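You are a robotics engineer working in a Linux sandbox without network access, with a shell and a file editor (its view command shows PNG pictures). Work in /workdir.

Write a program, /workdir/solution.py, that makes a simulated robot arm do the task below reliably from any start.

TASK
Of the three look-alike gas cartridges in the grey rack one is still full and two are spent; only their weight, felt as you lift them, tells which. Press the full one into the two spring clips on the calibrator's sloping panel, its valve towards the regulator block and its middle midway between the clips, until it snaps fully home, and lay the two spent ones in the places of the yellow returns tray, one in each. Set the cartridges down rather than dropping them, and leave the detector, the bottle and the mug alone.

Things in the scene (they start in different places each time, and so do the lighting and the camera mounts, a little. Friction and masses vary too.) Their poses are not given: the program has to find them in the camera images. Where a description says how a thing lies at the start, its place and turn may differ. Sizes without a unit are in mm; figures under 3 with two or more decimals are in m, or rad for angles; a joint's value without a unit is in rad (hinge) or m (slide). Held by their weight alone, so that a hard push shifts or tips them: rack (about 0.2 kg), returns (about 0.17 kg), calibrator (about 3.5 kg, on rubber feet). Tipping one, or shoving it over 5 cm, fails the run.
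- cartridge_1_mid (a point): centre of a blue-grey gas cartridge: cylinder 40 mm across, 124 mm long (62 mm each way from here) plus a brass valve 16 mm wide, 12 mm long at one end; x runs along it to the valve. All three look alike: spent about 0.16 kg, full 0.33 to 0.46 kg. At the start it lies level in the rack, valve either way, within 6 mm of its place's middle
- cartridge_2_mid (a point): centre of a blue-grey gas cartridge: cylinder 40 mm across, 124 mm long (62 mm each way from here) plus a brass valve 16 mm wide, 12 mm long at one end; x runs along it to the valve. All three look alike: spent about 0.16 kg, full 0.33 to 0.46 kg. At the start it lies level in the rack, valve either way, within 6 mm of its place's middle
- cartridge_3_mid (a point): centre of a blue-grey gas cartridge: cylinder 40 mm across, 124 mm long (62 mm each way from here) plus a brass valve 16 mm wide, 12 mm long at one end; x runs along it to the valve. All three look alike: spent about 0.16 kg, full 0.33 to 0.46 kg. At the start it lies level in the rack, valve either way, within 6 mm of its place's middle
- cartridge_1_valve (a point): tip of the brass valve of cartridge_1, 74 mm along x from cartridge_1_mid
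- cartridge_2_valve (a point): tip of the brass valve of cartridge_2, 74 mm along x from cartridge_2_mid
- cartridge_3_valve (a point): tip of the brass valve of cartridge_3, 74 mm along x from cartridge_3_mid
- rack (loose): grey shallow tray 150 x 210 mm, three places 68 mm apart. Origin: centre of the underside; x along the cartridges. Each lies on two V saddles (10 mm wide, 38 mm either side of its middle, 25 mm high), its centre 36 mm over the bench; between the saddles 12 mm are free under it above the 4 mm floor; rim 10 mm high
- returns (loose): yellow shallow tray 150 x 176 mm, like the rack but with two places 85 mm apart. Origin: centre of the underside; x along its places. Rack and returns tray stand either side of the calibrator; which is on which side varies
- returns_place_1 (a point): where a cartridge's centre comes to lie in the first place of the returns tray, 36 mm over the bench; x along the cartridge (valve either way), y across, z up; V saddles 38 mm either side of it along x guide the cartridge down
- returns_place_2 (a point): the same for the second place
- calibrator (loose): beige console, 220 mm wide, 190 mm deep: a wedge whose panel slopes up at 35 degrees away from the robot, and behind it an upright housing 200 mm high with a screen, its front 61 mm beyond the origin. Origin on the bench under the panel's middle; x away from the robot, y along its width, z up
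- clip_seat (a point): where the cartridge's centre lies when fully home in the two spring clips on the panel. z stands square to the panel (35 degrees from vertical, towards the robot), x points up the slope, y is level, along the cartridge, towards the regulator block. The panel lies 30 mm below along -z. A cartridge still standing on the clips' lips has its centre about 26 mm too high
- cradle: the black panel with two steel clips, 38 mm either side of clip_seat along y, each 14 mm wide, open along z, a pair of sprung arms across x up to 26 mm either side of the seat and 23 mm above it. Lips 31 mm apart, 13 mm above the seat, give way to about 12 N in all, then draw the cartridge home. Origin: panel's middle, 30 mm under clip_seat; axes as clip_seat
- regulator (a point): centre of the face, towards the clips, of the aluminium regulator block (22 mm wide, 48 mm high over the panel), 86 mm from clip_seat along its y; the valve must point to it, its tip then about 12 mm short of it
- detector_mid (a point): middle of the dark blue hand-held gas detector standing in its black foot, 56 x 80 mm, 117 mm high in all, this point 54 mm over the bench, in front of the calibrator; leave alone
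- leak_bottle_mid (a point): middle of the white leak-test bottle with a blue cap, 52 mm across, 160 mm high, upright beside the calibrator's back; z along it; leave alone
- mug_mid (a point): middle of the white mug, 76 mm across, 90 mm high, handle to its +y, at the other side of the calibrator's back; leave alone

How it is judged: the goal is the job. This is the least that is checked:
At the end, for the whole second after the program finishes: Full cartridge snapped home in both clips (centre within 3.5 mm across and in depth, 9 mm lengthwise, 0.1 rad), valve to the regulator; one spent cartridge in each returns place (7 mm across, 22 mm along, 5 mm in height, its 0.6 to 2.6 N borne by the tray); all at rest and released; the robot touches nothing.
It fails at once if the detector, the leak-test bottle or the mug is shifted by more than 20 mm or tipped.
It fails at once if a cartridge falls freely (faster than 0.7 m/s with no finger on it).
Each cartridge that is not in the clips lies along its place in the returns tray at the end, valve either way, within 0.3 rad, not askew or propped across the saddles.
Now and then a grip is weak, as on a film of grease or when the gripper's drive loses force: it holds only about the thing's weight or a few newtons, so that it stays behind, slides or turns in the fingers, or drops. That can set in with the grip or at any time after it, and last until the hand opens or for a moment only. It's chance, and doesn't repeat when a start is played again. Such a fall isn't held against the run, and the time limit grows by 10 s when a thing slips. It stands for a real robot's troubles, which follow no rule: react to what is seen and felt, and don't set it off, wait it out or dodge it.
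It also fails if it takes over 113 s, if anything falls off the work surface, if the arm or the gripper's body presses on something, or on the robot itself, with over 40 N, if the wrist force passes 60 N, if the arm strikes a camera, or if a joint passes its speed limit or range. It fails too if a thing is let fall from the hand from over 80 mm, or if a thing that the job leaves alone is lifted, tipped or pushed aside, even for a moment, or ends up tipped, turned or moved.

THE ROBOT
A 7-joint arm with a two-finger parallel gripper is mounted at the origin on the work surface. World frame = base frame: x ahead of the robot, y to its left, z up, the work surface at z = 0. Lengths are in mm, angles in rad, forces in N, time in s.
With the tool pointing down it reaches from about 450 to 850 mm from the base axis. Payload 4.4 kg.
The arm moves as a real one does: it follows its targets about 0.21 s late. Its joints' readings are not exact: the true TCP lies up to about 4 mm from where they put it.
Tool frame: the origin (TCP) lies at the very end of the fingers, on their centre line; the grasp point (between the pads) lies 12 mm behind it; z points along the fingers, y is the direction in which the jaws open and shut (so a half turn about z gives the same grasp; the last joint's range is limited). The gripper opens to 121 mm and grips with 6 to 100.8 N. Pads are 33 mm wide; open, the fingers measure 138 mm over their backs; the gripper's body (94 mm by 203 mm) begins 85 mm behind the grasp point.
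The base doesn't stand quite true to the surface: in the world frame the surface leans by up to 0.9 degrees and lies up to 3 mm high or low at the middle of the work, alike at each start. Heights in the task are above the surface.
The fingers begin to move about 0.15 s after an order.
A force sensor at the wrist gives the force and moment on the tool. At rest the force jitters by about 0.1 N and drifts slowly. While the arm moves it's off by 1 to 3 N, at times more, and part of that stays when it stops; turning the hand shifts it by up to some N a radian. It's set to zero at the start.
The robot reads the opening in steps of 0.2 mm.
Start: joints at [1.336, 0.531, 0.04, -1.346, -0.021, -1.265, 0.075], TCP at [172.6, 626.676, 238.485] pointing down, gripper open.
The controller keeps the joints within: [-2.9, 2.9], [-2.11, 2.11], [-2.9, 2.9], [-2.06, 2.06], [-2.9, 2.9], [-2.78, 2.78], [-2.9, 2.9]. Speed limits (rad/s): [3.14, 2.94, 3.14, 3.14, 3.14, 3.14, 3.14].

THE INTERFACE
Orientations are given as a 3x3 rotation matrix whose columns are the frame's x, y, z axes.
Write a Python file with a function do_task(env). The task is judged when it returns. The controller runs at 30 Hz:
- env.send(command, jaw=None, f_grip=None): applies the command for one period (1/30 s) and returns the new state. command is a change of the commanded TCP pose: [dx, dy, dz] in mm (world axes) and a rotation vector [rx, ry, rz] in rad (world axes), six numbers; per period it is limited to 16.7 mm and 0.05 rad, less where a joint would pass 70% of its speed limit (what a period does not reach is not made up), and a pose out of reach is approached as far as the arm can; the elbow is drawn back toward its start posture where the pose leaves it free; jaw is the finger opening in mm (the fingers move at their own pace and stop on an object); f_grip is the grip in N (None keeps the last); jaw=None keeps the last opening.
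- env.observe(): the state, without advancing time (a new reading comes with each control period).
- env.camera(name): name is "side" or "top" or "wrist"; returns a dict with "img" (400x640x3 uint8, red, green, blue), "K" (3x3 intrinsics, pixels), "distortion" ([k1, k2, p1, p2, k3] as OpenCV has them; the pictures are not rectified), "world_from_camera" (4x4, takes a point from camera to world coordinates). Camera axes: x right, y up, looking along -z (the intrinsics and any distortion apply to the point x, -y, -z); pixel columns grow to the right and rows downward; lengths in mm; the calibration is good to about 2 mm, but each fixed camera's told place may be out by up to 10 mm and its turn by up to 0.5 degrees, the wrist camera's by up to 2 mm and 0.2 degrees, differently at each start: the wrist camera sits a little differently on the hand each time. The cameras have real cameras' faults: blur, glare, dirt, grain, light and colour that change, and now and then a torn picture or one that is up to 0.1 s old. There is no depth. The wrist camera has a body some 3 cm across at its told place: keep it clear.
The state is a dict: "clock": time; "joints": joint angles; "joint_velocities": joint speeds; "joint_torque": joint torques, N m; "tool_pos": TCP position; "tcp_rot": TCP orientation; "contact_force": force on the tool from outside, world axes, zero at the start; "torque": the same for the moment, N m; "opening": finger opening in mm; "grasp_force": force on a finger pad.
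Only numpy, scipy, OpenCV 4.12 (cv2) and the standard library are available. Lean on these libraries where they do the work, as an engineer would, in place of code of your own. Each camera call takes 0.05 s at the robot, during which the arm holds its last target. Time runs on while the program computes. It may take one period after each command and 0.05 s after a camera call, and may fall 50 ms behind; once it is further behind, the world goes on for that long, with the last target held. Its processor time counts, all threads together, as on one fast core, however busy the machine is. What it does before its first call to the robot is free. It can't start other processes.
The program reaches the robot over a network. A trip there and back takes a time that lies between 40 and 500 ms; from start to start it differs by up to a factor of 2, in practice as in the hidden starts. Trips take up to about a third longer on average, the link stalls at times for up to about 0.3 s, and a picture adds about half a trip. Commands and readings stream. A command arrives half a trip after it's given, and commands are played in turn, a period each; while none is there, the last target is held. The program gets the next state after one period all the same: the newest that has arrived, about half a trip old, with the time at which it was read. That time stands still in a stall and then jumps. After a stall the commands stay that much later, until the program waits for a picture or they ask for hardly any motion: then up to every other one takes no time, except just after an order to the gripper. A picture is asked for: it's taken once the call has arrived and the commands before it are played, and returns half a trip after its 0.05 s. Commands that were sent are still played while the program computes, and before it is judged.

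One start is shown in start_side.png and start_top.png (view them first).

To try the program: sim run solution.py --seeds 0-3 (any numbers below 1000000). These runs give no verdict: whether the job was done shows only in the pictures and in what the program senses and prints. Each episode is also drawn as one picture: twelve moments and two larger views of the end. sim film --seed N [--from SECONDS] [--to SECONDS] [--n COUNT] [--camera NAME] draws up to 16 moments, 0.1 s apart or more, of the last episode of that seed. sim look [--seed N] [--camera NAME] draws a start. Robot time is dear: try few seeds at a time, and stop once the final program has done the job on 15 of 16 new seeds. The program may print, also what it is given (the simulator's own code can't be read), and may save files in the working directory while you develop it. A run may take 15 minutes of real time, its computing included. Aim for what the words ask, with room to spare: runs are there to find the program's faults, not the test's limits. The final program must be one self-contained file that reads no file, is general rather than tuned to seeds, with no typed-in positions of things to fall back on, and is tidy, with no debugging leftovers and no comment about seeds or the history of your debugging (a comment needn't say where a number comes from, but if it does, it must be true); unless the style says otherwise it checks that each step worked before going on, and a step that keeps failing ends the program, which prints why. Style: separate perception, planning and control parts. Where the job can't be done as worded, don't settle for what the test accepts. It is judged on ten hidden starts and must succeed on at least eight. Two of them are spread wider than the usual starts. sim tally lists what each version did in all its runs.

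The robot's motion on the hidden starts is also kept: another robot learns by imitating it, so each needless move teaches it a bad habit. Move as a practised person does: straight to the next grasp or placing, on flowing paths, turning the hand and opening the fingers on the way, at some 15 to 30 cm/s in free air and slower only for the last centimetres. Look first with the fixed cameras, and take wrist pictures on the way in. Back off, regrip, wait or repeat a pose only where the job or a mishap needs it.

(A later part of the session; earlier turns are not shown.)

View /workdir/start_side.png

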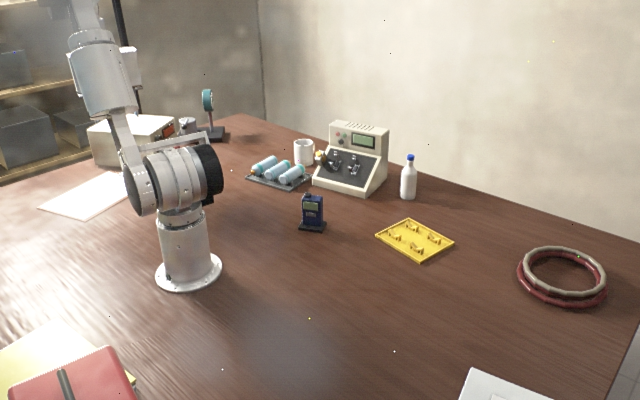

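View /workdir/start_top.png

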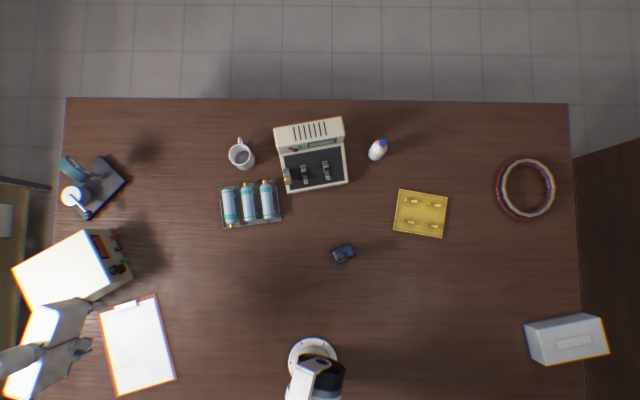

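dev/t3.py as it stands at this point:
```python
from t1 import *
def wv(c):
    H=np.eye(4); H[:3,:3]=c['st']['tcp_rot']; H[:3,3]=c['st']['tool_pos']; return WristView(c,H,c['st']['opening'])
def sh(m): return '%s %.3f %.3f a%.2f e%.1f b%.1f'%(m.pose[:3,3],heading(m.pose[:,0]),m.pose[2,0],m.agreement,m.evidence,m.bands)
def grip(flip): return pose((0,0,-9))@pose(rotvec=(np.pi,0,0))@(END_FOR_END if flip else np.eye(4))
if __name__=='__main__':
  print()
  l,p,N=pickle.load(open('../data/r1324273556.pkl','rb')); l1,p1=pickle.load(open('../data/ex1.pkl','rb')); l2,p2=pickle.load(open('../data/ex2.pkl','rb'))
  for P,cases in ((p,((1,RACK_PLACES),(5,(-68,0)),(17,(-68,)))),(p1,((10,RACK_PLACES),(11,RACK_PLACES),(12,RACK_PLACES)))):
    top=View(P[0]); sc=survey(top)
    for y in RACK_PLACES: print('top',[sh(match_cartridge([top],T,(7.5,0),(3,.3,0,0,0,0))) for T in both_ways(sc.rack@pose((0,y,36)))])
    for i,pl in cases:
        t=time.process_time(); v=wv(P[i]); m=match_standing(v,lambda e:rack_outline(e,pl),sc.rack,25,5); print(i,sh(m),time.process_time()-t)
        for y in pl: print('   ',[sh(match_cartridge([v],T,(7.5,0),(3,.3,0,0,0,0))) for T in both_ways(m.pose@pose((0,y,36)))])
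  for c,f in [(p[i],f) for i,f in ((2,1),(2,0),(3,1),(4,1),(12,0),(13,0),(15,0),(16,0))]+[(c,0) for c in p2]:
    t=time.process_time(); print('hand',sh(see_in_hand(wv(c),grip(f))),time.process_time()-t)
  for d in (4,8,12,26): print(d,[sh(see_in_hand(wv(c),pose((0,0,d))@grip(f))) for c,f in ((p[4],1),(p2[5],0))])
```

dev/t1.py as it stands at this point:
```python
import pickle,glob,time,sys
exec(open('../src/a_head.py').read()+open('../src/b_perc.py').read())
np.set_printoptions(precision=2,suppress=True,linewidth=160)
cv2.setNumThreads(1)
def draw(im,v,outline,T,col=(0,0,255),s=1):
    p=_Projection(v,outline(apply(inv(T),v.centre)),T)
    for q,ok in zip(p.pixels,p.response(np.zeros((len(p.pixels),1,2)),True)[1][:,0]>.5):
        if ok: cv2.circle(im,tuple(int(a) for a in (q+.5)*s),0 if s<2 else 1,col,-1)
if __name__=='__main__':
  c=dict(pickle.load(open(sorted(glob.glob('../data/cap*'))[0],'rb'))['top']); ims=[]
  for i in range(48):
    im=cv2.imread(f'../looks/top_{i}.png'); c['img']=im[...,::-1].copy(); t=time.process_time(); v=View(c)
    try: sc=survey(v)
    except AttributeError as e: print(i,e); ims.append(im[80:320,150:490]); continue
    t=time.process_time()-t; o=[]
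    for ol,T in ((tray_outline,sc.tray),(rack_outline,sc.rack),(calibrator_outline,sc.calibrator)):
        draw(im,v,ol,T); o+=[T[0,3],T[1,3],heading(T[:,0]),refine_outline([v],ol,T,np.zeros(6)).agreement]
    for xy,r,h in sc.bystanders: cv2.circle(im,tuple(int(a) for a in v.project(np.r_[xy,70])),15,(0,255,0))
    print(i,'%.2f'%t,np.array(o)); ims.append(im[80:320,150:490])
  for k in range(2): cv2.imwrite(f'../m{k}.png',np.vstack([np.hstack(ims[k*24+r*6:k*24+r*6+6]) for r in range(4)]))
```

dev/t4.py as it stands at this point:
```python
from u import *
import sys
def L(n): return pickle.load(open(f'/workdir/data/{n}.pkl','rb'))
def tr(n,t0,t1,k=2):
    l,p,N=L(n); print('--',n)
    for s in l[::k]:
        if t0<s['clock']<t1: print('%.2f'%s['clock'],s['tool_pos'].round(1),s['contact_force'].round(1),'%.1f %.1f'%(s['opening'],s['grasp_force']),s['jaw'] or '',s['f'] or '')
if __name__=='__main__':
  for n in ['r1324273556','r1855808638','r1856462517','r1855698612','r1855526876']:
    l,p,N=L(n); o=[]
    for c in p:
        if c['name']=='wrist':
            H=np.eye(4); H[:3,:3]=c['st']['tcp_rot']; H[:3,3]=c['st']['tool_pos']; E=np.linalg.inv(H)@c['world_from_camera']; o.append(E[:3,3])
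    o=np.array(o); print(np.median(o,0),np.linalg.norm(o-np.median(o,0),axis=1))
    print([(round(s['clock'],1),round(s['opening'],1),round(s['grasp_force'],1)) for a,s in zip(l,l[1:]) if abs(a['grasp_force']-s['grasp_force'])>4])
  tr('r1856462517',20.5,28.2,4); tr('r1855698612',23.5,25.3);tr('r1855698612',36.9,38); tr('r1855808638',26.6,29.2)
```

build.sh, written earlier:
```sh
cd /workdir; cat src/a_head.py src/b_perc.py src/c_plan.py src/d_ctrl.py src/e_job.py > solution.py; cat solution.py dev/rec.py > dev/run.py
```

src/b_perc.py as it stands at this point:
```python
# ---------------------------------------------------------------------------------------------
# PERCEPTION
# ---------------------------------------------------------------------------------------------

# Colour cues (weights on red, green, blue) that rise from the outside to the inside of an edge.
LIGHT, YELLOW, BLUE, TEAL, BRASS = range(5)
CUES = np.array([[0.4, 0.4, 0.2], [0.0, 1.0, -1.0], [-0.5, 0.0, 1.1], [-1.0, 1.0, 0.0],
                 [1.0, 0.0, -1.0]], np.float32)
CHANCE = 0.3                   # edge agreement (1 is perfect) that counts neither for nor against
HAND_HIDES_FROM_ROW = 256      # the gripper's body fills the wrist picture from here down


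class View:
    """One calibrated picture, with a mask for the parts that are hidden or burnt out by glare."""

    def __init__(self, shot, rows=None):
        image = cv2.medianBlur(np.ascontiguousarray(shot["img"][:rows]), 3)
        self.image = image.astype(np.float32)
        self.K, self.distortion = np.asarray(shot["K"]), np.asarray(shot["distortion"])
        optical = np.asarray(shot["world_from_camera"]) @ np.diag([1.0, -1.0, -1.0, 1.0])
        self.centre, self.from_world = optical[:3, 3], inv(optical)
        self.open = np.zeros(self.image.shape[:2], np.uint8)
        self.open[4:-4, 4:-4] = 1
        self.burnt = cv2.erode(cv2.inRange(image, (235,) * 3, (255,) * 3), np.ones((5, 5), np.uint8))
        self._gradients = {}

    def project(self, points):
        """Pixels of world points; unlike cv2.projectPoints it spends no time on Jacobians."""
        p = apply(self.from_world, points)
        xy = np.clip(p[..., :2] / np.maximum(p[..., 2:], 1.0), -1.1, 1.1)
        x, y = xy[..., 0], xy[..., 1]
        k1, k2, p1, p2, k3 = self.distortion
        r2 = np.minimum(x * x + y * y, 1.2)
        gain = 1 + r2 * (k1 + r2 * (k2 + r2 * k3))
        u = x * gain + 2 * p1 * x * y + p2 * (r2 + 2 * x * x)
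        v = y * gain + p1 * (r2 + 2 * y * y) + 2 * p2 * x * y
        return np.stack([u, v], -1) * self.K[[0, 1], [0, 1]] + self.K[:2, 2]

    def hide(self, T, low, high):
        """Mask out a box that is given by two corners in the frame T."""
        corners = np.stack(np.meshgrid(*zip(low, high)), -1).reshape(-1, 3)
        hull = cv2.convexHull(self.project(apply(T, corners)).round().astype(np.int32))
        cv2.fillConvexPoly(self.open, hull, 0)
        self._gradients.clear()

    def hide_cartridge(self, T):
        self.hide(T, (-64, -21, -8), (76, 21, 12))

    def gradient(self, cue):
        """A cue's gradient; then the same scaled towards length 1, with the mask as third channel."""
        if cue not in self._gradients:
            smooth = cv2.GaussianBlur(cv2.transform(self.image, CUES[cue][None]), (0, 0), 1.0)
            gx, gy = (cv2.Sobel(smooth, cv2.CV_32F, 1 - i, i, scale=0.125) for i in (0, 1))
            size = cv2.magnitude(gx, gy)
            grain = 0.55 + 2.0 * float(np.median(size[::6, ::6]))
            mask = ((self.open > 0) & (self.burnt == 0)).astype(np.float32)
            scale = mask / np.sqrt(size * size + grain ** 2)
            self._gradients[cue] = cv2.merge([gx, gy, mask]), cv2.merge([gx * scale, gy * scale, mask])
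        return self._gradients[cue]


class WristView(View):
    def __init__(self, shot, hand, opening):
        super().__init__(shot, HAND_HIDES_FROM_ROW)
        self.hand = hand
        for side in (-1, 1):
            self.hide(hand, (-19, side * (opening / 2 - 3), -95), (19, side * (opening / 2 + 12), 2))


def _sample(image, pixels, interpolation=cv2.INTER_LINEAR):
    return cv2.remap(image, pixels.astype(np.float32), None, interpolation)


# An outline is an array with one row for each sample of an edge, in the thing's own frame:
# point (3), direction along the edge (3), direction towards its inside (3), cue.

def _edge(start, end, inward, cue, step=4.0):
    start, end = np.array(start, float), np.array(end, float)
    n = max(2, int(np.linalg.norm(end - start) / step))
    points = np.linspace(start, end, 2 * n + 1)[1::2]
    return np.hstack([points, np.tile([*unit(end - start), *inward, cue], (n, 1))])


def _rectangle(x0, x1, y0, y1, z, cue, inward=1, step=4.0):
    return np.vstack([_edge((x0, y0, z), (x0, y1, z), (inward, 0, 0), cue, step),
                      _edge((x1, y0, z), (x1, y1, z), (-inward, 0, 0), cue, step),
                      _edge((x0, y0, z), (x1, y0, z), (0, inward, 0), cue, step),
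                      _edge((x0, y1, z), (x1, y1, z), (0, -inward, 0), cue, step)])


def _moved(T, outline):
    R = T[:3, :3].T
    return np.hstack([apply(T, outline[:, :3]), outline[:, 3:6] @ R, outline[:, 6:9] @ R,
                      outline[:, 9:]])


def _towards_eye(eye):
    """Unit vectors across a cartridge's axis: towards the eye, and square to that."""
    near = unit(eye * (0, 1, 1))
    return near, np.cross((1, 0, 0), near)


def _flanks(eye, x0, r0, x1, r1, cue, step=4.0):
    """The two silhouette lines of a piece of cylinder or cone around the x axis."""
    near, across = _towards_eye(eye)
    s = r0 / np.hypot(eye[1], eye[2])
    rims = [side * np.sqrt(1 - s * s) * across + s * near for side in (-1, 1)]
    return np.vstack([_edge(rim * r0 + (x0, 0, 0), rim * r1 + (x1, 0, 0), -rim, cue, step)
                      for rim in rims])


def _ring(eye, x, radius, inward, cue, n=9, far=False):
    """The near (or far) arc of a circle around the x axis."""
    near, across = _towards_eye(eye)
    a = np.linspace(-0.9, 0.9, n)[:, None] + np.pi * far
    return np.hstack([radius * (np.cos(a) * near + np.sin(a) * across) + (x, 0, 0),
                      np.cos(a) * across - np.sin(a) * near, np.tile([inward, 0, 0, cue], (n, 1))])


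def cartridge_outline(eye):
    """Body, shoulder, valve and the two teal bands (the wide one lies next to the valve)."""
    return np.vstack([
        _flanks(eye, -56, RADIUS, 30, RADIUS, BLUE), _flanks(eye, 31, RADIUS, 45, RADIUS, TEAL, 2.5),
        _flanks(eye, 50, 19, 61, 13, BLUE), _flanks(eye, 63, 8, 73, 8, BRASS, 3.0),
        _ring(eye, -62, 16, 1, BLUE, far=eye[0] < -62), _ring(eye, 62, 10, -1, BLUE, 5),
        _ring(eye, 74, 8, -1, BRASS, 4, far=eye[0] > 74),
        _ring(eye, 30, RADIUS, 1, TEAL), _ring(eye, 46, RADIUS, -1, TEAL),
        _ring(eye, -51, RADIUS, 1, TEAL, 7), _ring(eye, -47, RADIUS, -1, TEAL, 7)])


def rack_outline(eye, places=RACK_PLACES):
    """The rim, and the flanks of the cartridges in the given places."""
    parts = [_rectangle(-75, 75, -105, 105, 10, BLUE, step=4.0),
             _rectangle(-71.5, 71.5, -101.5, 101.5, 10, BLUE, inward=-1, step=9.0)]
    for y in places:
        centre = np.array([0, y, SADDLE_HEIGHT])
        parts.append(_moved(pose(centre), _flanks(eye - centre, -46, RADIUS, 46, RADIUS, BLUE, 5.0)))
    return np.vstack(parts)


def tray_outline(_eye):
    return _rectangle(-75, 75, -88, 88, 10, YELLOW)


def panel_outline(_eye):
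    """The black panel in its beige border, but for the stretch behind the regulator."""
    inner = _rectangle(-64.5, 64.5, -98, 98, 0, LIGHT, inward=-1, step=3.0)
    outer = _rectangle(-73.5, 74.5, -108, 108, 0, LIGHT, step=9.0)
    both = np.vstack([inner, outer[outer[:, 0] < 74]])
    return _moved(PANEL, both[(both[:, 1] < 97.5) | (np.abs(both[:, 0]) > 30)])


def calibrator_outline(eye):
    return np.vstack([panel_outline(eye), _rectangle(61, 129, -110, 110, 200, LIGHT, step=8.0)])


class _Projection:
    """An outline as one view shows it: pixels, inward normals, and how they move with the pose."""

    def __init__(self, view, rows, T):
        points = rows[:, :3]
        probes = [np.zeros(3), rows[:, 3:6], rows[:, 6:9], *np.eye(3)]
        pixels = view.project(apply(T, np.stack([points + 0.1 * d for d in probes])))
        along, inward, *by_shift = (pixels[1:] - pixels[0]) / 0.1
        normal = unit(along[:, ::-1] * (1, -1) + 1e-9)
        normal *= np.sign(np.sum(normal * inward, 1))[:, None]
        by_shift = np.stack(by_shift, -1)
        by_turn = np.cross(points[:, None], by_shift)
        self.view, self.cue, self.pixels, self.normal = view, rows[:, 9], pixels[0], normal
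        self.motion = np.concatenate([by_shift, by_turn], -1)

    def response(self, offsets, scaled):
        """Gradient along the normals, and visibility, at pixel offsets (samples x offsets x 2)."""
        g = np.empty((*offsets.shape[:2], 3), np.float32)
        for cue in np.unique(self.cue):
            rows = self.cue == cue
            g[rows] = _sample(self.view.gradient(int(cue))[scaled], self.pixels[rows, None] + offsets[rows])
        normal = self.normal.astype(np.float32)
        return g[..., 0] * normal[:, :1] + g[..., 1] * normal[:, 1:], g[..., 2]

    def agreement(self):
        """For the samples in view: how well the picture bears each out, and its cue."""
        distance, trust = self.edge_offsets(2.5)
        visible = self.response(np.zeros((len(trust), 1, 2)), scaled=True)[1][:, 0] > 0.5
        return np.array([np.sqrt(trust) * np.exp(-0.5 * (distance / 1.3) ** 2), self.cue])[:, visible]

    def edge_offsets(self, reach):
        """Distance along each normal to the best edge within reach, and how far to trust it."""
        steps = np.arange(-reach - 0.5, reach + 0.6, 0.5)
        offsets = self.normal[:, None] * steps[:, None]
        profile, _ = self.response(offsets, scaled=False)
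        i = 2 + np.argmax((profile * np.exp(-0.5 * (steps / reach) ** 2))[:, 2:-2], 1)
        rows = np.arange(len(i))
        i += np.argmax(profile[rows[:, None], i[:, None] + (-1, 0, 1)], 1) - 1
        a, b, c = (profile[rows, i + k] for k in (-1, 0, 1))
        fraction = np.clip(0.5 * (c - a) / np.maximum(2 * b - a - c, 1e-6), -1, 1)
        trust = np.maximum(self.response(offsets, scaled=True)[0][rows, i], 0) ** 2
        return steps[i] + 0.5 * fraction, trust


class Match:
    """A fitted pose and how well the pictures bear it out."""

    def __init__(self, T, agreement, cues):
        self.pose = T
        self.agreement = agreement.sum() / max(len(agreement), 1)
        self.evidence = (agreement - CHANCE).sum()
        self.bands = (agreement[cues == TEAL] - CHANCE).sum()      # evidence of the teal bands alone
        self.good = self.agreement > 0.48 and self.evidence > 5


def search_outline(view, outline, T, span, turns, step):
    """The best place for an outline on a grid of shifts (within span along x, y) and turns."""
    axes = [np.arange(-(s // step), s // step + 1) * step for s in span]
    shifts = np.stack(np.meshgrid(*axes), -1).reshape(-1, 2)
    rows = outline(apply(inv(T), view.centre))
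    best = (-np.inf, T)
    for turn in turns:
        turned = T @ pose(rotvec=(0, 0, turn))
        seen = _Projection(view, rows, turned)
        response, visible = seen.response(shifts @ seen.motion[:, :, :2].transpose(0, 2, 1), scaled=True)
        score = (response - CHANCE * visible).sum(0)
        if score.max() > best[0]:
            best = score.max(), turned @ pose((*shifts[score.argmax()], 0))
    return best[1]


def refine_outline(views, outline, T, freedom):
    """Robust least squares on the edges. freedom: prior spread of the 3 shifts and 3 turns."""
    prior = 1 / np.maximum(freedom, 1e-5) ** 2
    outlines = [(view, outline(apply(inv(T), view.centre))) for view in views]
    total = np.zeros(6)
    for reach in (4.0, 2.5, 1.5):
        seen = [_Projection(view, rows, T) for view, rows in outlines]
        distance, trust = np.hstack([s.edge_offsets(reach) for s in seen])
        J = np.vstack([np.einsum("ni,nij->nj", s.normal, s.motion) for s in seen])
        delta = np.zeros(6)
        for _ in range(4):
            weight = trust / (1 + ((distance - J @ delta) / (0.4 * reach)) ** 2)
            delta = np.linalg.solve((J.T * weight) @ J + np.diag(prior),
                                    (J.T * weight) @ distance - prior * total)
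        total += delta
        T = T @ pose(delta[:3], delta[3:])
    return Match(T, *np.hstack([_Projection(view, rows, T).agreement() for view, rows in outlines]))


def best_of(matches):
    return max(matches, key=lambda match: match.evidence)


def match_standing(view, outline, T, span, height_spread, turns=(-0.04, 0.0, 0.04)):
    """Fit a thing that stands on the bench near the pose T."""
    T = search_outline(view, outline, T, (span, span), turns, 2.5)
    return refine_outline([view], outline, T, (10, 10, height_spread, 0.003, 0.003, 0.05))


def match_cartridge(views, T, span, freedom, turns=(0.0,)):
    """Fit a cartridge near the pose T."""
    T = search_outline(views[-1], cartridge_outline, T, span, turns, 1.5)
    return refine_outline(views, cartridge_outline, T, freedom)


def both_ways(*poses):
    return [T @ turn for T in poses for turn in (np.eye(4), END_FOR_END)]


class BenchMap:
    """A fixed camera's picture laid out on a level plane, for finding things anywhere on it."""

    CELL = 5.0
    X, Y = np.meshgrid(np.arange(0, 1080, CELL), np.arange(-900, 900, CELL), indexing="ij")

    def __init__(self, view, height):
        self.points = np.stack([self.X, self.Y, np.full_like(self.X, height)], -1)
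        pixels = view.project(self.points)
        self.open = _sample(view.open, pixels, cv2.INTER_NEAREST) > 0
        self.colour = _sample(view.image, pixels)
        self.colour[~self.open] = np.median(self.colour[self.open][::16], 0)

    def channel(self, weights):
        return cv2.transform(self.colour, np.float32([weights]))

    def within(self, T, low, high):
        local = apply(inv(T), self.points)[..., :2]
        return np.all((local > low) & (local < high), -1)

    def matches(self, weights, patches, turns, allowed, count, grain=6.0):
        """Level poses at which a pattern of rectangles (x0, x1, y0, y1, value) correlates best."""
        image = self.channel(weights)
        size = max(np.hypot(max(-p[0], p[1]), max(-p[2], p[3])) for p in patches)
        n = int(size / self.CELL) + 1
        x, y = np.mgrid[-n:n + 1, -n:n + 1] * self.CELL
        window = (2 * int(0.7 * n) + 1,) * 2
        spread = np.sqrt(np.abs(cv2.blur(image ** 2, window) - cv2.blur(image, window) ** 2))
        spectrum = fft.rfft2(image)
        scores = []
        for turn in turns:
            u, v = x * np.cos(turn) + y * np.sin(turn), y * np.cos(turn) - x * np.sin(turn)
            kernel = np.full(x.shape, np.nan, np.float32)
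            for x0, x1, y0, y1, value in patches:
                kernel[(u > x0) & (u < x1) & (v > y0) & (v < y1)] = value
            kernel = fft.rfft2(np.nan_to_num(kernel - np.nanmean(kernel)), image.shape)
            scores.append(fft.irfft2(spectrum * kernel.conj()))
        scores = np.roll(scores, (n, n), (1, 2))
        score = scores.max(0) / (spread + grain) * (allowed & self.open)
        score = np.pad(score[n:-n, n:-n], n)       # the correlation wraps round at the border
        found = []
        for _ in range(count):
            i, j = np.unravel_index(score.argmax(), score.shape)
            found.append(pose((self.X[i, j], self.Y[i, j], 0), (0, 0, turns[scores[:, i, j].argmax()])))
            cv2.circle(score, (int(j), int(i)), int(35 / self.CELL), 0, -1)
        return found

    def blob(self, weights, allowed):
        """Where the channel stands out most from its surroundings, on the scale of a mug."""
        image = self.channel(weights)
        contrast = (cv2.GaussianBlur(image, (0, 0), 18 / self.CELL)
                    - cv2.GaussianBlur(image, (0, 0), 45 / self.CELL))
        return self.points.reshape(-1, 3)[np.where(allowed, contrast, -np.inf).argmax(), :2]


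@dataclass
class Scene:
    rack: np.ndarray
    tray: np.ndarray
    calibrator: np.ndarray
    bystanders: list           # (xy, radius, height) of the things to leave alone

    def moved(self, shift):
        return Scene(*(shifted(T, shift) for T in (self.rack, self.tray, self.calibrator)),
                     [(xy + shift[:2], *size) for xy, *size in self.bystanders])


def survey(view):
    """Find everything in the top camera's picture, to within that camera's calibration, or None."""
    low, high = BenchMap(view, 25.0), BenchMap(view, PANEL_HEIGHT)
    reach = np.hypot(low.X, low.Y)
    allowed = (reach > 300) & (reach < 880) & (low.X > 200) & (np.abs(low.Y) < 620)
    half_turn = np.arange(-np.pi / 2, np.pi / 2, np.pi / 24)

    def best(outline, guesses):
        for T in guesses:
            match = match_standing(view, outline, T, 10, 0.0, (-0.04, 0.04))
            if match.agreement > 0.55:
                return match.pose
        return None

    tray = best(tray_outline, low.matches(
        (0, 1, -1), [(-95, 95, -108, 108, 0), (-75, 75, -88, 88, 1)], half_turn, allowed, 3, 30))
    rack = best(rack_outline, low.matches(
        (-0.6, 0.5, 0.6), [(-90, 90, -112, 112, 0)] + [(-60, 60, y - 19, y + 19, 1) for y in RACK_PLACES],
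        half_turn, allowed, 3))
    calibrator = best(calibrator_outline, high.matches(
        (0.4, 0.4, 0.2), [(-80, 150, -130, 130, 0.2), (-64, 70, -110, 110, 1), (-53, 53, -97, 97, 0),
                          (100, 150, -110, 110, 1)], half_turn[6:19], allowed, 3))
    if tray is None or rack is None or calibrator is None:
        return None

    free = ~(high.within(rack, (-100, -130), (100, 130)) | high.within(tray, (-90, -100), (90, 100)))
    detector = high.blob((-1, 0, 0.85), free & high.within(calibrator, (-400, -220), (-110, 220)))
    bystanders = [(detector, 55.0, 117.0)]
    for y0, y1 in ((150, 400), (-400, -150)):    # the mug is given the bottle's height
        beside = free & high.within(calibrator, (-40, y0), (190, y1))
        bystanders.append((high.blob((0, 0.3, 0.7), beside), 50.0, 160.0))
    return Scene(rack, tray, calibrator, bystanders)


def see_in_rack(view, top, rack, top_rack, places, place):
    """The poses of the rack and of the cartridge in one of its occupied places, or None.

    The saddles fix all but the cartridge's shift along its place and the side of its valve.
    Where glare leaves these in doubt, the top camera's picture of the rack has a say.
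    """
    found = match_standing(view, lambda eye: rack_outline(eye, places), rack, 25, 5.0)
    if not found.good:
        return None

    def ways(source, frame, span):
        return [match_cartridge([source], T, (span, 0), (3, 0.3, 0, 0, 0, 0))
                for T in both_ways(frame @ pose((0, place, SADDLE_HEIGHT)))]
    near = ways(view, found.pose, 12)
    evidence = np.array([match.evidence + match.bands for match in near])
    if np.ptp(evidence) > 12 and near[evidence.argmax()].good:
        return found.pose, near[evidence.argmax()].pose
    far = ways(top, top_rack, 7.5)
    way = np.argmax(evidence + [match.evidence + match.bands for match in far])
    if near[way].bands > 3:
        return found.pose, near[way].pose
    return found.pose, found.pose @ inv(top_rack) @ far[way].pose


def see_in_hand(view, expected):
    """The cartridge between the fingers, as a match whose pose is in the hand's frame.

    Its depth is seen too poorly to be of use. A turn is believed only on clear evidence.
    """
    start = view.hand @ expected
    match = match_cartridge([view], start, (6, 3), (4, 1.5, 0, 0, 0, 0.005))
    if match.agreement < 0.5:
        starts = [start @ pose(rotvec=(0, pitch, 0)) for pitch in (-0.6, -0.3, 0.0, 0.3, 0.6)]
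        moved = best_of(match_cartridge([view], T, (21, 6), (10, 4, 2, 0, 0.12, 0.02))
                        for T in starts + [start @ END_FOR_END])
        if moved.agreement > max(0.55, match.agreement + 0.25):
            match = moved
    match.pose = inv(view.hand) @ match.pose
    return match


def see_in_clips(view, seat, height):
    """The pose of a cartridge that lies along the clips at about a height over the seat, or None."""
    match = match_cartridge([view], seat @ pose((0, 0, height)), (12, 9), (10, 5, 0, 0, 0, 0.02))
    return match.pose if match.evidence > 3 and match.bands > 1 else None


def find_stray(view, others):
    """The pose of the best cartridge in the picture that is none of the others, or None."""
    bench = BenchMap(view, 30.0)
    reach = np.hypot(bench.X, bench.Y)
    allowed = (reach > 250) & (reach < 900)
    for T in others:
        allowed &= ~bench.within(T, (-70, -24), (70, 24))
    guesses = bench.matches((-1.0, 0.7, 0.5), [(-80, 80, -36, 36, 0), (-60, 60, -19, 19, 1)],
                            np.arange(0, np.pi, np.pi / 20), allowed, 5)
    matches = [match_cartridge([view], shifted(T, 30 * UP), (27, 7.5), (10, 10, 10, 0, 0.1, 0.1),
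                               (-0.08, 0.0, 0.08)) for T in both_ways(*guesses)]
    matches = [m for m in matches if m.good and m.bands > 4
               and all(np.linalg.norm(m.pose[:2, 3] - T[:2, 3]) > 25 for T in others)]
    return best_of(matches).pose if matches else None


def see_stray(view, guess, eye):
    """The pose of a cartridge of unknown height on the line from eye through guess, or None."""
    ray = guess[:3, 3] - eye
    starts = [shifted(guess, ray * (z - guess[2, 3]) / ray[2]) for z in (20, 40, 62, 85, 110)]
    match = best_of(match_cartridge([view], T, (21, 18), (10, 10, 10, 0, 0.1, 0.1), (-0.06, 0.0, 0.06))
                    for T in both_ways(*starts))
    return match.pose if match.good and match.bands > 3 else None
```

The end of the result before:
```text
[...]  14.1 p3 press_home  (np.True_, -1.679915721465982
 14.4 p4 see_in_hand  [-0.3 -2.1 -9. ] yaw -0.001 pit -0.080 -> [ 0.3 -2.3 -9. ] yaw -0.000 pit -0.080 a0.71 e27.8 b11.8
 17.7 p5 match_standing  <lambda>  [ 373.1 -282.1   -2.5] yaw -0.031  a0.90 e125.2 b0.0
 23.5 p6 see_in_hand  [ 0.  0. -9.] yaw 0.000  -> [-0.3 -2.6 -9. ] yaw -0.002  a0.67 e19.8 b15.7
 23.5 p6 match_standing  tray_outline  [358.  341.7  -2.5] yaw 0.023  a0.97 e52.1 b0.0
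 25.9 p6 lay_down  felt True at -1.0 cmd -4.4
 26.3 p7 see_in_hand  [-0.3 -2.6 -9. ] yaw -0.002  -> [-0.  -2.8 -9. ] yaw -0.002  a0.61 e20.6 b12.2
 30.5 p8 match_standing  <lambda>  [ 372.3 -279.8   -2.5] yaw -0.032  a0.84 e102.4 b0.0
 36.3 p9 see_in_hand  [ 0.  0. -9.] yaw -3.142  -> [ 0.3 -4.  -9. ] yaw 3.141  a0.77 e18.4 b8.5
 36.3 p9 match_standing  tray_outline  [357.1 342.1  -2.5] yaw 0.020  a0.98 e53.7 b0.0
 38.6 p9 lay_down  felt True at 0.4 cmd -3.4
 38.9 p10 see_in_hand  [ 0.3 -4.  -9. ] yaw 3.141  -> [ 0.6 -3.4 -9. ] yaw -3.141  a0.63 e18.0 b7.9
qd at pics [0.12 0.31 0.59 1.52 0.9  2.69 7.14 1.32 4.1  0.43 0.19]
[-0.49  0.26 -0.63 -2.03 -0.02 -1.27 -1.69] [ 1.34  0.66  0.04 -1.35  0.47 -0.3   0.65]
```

```bash
cd /workdir/dev; cat > t5.py <<'E'
from t3 import *
import re
ims=[]
for f in sorted(glob.glob('../data/r*.pkl')):
    l,p,N=pickle.load(open(f,'rb'))
    for name,i,j,t,s in N:
        if name=='match_standing' and s.startswith('tray') and i>0:
            a=float(re.search(r' a(\d\.\d+)',s)[1])
            if a<.83:
                g=re.search(r'-> \[(.*?)\] yaw (\S+)',s); T=pose([float(x) for x in g[1].split()],(0,0,float(g[2])))
                c=p[j-1]; v=wv(c); im=cv2.resize(c['img'][...,::-1],None,fx=2,fy=2); draw(im,v,tray_outline,T,s=2)
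                y=cv2.resize(np.clip(v.image@CUES[YELLOW]+30,0,255).astype(np.uint8),None,fx=2,fy=2)
                ims.append(np.vstack([im[180:512,340:980],cv2.cvtColor(y,8)[180:512,340:980]])); print(f,j,s)
ims+=[ims[0]*0]*(-len(ims)%4)
cv2.imwrite('../m0.png',np.vstack([np.hstack(ims[r:r+4]) for r in range(0,len(ims),4)]))
E
python3 t5.py
```

View /workdir/m0.png

```text
../data/r2562459340.pkl 8 tray_outline from [480.  238.3  -2.7] yaw -0.071 pit 0.000 -> [480.9 244.6  -2.7] yaw -0.060 pit -0.000 a0.80 e37.8 b0.0
../data/r2562459340.pkl 11 tray_outline from [480.9 244.6  -3.4] yaw -0.060 pit -0.000 -> [480.8 246.8  -3.4] yaw -0.057 pit -0.001 a0.73 e34.1 b0.0
../data/r3431942715.pkl 4 tray_outline from [435.4 344.   -1.5] yaw -0.036 pit -0.000 -> [442.6 354.   -1.5] yaw -0.038 pit -0.001 a0.82 e54.3 b0.0
../data/r3431942715.pkl 10 tray_outline from [442.6 354.   -3.1] yaw -0.038 pit -0.001 -> [442.6 345.4  -3.1] yaw -0.030 pit -0.001 a0.66 e28.4 b0.0
../data/r3431974914.pkl 7 tray_outline from [482.7 219.3  -1.1] yaw -0.208 pit 0.000 -> [486.6 226.2  -1.1] yaw -0.214 pit -0.001 a0.81 e40.0 b0.0
../data/r3431974914.pkl 10 tray_outline from [486.6 226.2  -1.3] yaw -0.214 pit -0.001 -> [477.5 220.4  -1.4] yaw -0.194 pit -0.001 a0.66 e20.7 b0.0
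../data/r3432301195.pkl 5 tray_outline from [ 475.8 -248.    -2.9] yaw 0.011 pit 0.000 -> [ 473.9 -256.1   -2.8] yaw 0.012 pit -0.000 a0.77 e46.1 b0.0
../data/r3535254515.pkl 4 tray_outline from [424.1 318.1  -1.9] yaw -0.126 pit -0.000 -> [430.8 324.7  -1.9] yaw -0.137 pit 0.001 a0.74 e35.2 b0.0
../data/r3535254515.pkl 7 tray_outline from [430.8 324.7  -2.2] yaw -0.137 pit 0.001 -> [429.3 325.5  -2.2] yaw -0.124 pit -0.000 a0.68 e23.9 b0.0
../data/r3540906208.pkl 8 tray_outline from [ 532.3 -339.5   -3.7] yaw 0.075 pit 0.000 -> [ 529.9 -345.5   -3.7] yaw 0.079 pit -0.000 a0.79 e38.7 b0.0
```

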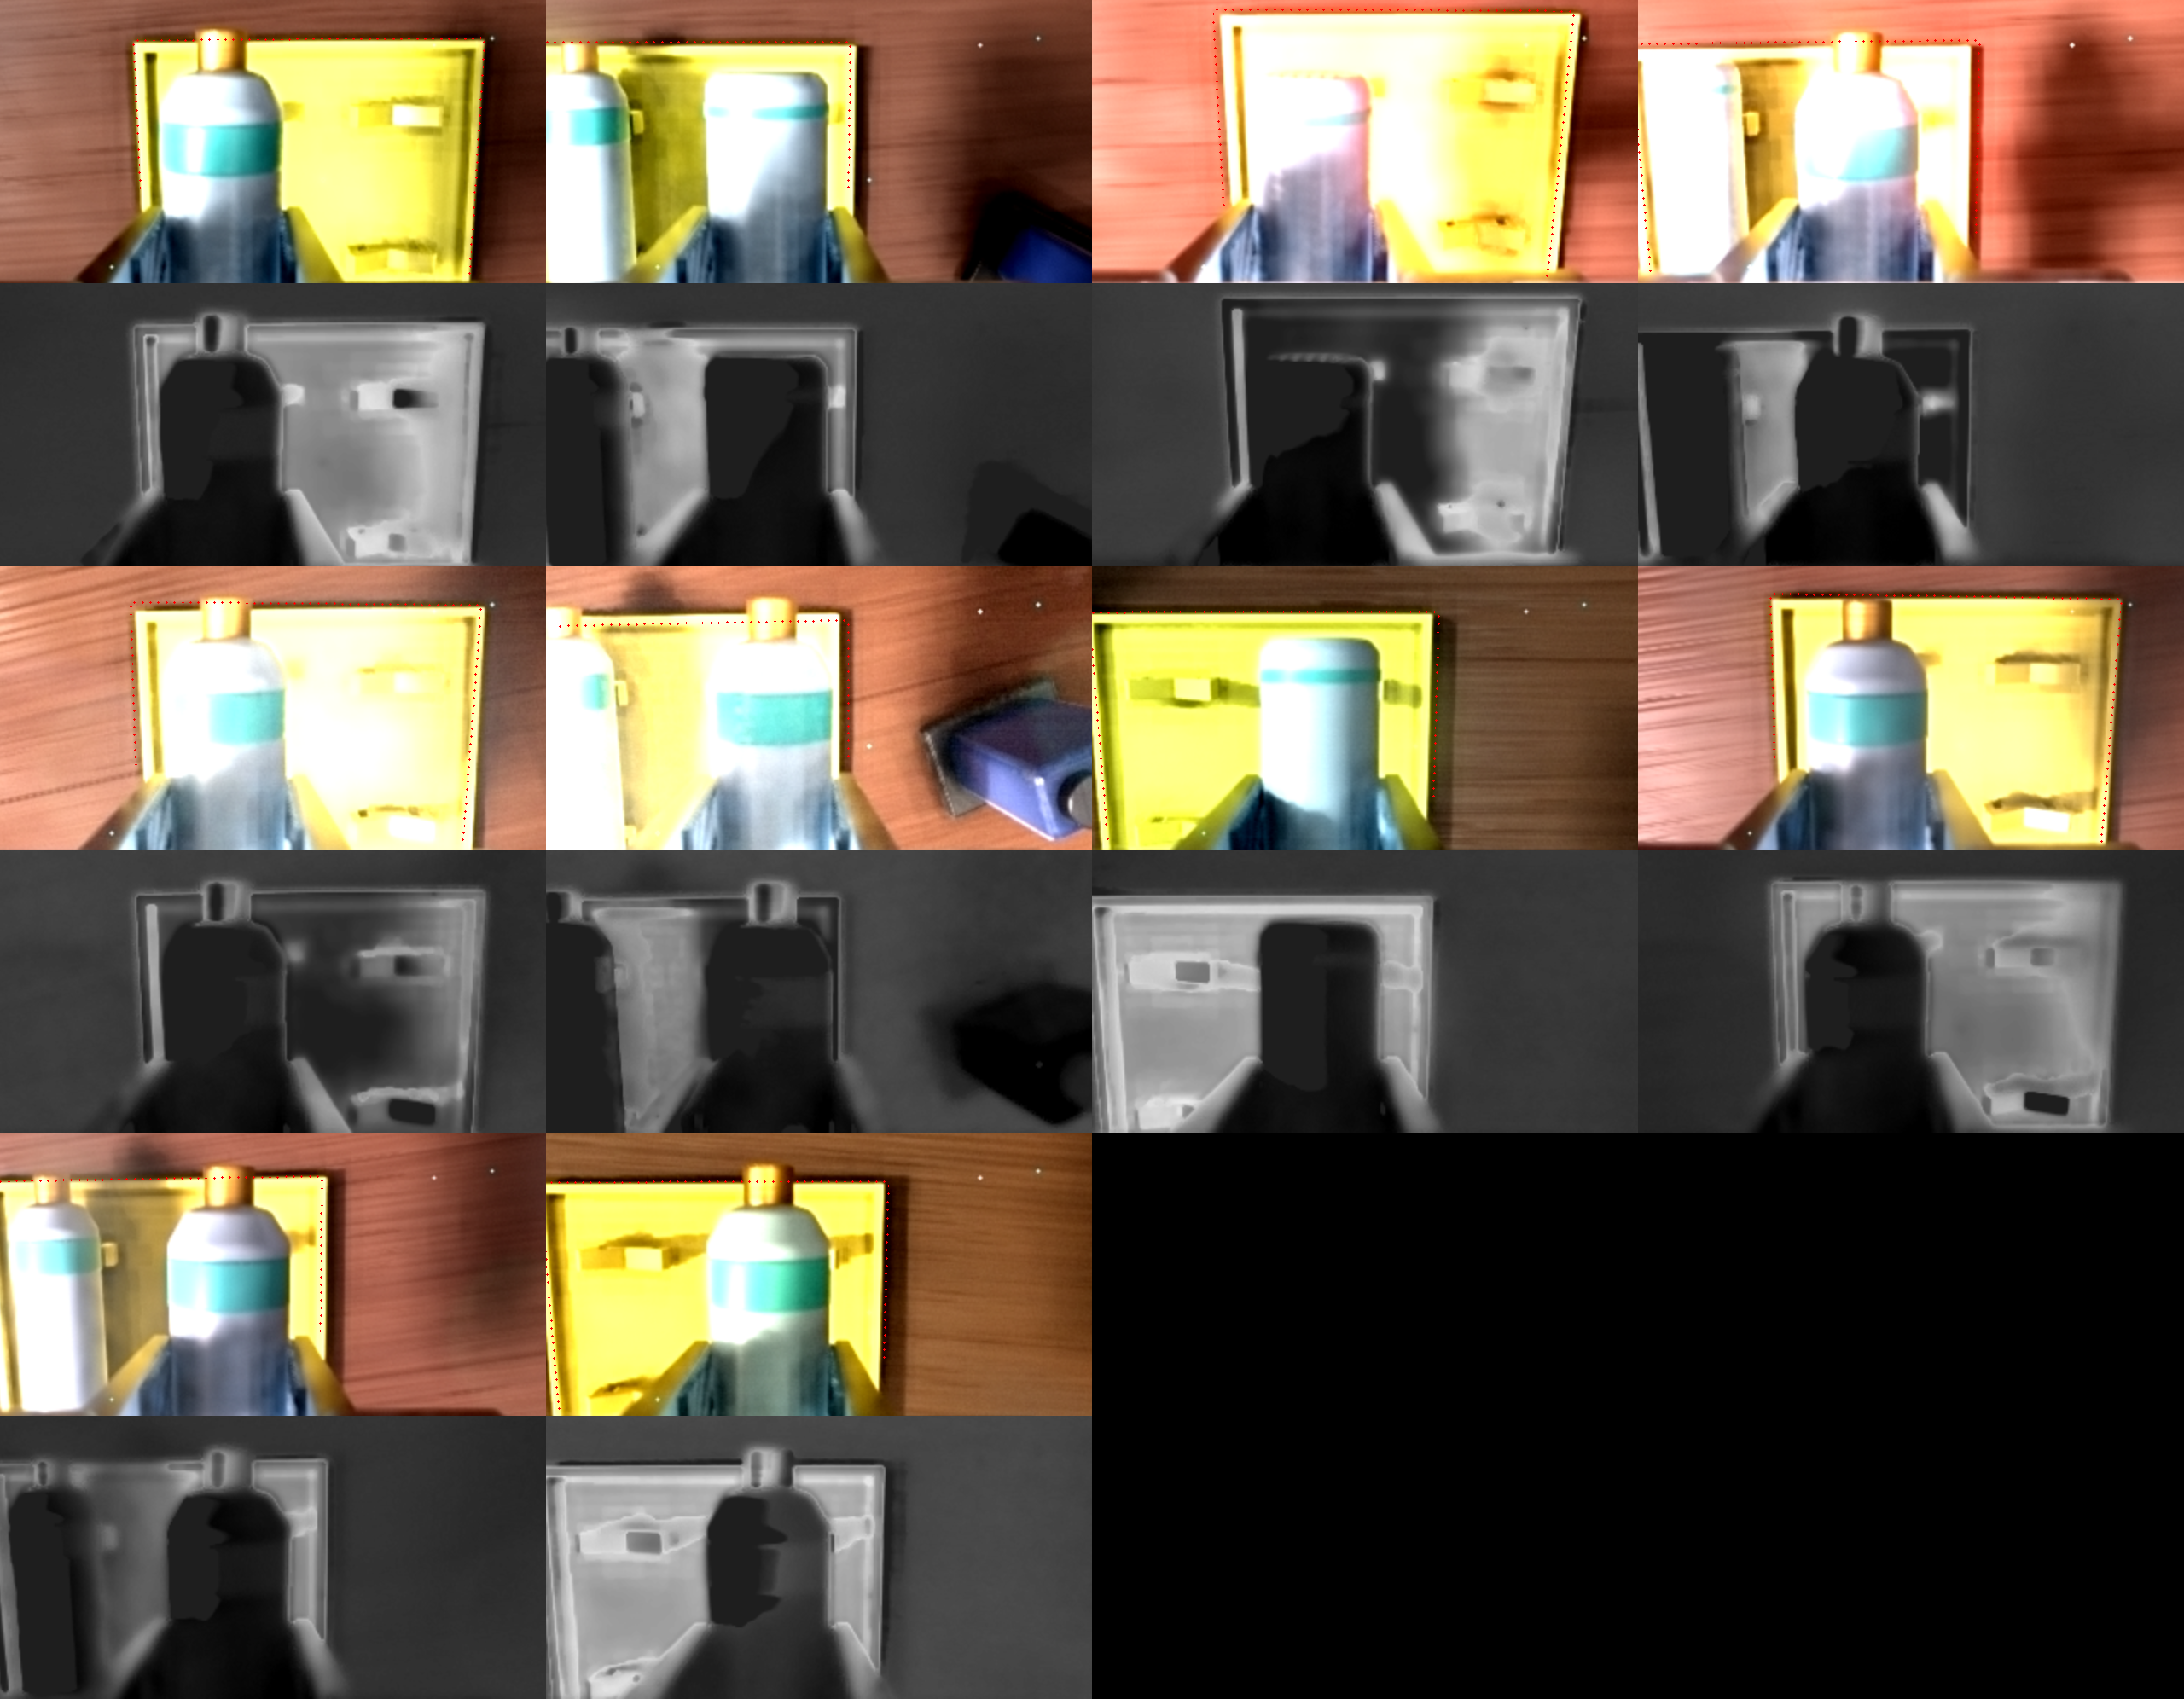

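```bash
cd /workdir/dev; sed -i 's/\[0.0, 1.0, -1.0\]/[0.0, 1.0, -0.3]/' ../src/b_perc.py; sh ../build.sh; cat > t6.py <<'E'
from t3 import *
import re
def P(g): return pose([float(x) for x in g[1].split()],(0,0,float(g[2])))
for f in sorted(glob.glob('../data/r*.pkl')):
    l,p,N=pickle.load(open(f,'rb')); o=[]; T0=None
    for name,i,j,t,s in N:
        if name=='match_standing' and s.startswith('tray') and i>0:
            T=P(re.search(r'from \[(.*?)\] yaw (\S+)',s)); T0=T if T0 is None else T0
            v=wv(p[j-1]); v.hide_cartridge(v.hand@grip(0)); m=match_standing(v,tray_outline,T0,20,0); o.append('%s %.3f a%.2f'%(m.pose[:2,3].round(1),heading(m.pose[:,0]),m.agreement))
    if o: print(f[9:19],T0[:2,3],o)
E
python3 t6.py;  python3 t1.py | tr -d '[]'| awk '{print $6}' | sort | head -3
```

```bash
cd /workdir/dev; cat > plot.py <<'E'
from t4 import *
im=np.full((300*len(sys.argv[1:]),1900,3),255,np.uint8)
for k,n in enumerate(sys.argv[1:]):
    l,p,N=L(n); t=np.array([s['clock'] for s in l]); P=np.array([s['tool_pos'] for s in l]); i=np.unique(t,return_index=True)[1]
    tt=np.arange(t[0],t[-1],.05); Q=np.c_[[np.interp(tt,t[i],P[i,j]) for j in range(3)]].T; v=np.linalg.norm(np.gradient(Q,.05,axis=0),axis=1)
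    o=np.interp(tt,t[i],[l[j]['opening'] for j in i]); f=np.interp(tt,t[i],[np.linalg.norm(l[j]['contact_force']) for j in i])
    for y,c in ((v*.8,(0,0,255)),(Q[:,2],(255,0,0)),(o*2,(0,160,0)),(f*10,(0,0,0))): cv2.polylines(im,[np.c_[tt*42,300*k+290-y].astype(np.int32)],0,c)
    for s in range(46): cv2.line(im,(s*42,300*k+290),(s*42,300*k+297),(0,0,0))
    print(n,'still',(v<5).sum()*.05)
cv2.imwrite('../m0.png',im)
E
python3 plot.py r3541748809 r3432308617 r3540906208
```

View /workdir/m0.png

```text
1324273556 [480.9 220.6] ['[483.6 223.2] -0.191 a0.97', '[484.  224.9] -0.189 a0.96']
1855526876 [ 487.4 -243.2] ['[ 495.4 -253.9] -0.101 a0.76', '[ 496.4 -252.3] -0.100 a0.81']
1855698612 [456.8 369.9] ['[454.7 379.4] -0.003 a0.79', '[453.8 377.8] -0.003 a0.82', '[453.8 378.4] -0.002 a0.82']
1855808638 [473.7 237.6] ['[475.7 240.4] -0.137 a0.89', '[474.6 238.4] -0.136 a0.96']
1856462517 [424.3 323.2] ['[427.4 328. ] 0.011 a0.94', '[427.5 329.7] 0.014 a0.95', '[426.6 328.8] 0.017 a0.96']
2301302456 [503.9 352.7] ['[508.5 359.8] -0.082 a0.93', '[507.7 358.6] -0.081 a0.93']
2301688391 [ 478.4 -287.4] ['[ 478.5 -289.5] -0.167 a0.96', '[ 479.7 -289.4] -0.168 a0.95']
2302231297 [ 452.7 -328.4] ['[ 447.9 -330.5] 0.144 a0.97', '[ 449.3 -332.4] 0.152 a0.98']
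2302519103 [ 350.2 -337.7] ['[ 351.5 -339.4] -0.095 a0.99', '[ 352.5 -340.2] -0.091 a0.96']
2562459340 [480.  238.3] ['[480.2 244.7] -0.059 a0.98', '[479.  244.5] -0.061 a0.94']
2838362870 [468.4 340.1] ['[467.4 345.9] 0.052 a0.99', '[466.5 346.5] 0.049 a0.98']
3058524962 [ 404.8 -210.1] ['[ 399.9 -212.9] -0.168 a0.97', '[ 400.5 -214.9] -0.164 a0.99']
3431942715 [435.4 344. ] ['[440.9 350.2] -0.029 a0.97', '[440.4 350.3] -0.031 a0.91']
3431974914 [482.7 219.3] ['[483.6 222.9] -0.189 a0.95', '[482.9 225.6] -0.205 a0.85']
3432301195 [ 475.8 -248. ] ['[ 473.3 -252.6] 0.009 a0.97', '[ 474.9 -258.5] -0.007 a0.99']
3432308617 [ 596.6 -336.1] ['[ 590.5 -341.5] 0.044 a0.97', '[ 591.2 -342.1] 0.049 a0.94']
3535254515 [424.1 318.1] ['[429.6 323.5] -0.121 a0.98', '[428.7 323.1] -0.127 a0.90']
3539625059 [ 591.7 -359.5] ['[ 588.9 -361.3] 0.018 a0.93', '[ 589.6 -362.2] 0.023 a0.89']
3540906208 [ 532.3 -339.5] ['[ 529.2 -342.1] 0.075 a0.85', '[ 530.6 -344.8] 0.082 a0.80']
3541748809 [352.9 336.2] ['[357.9 341.7] 0.024 a0.98', '[356.7 342.1] 0.021 a0.95']
0.8
0.81
0.81
```

```text
r3541748809 still 6.5
r3432308617 still 7.9
r3540906208 still 6.8500000000000005
```

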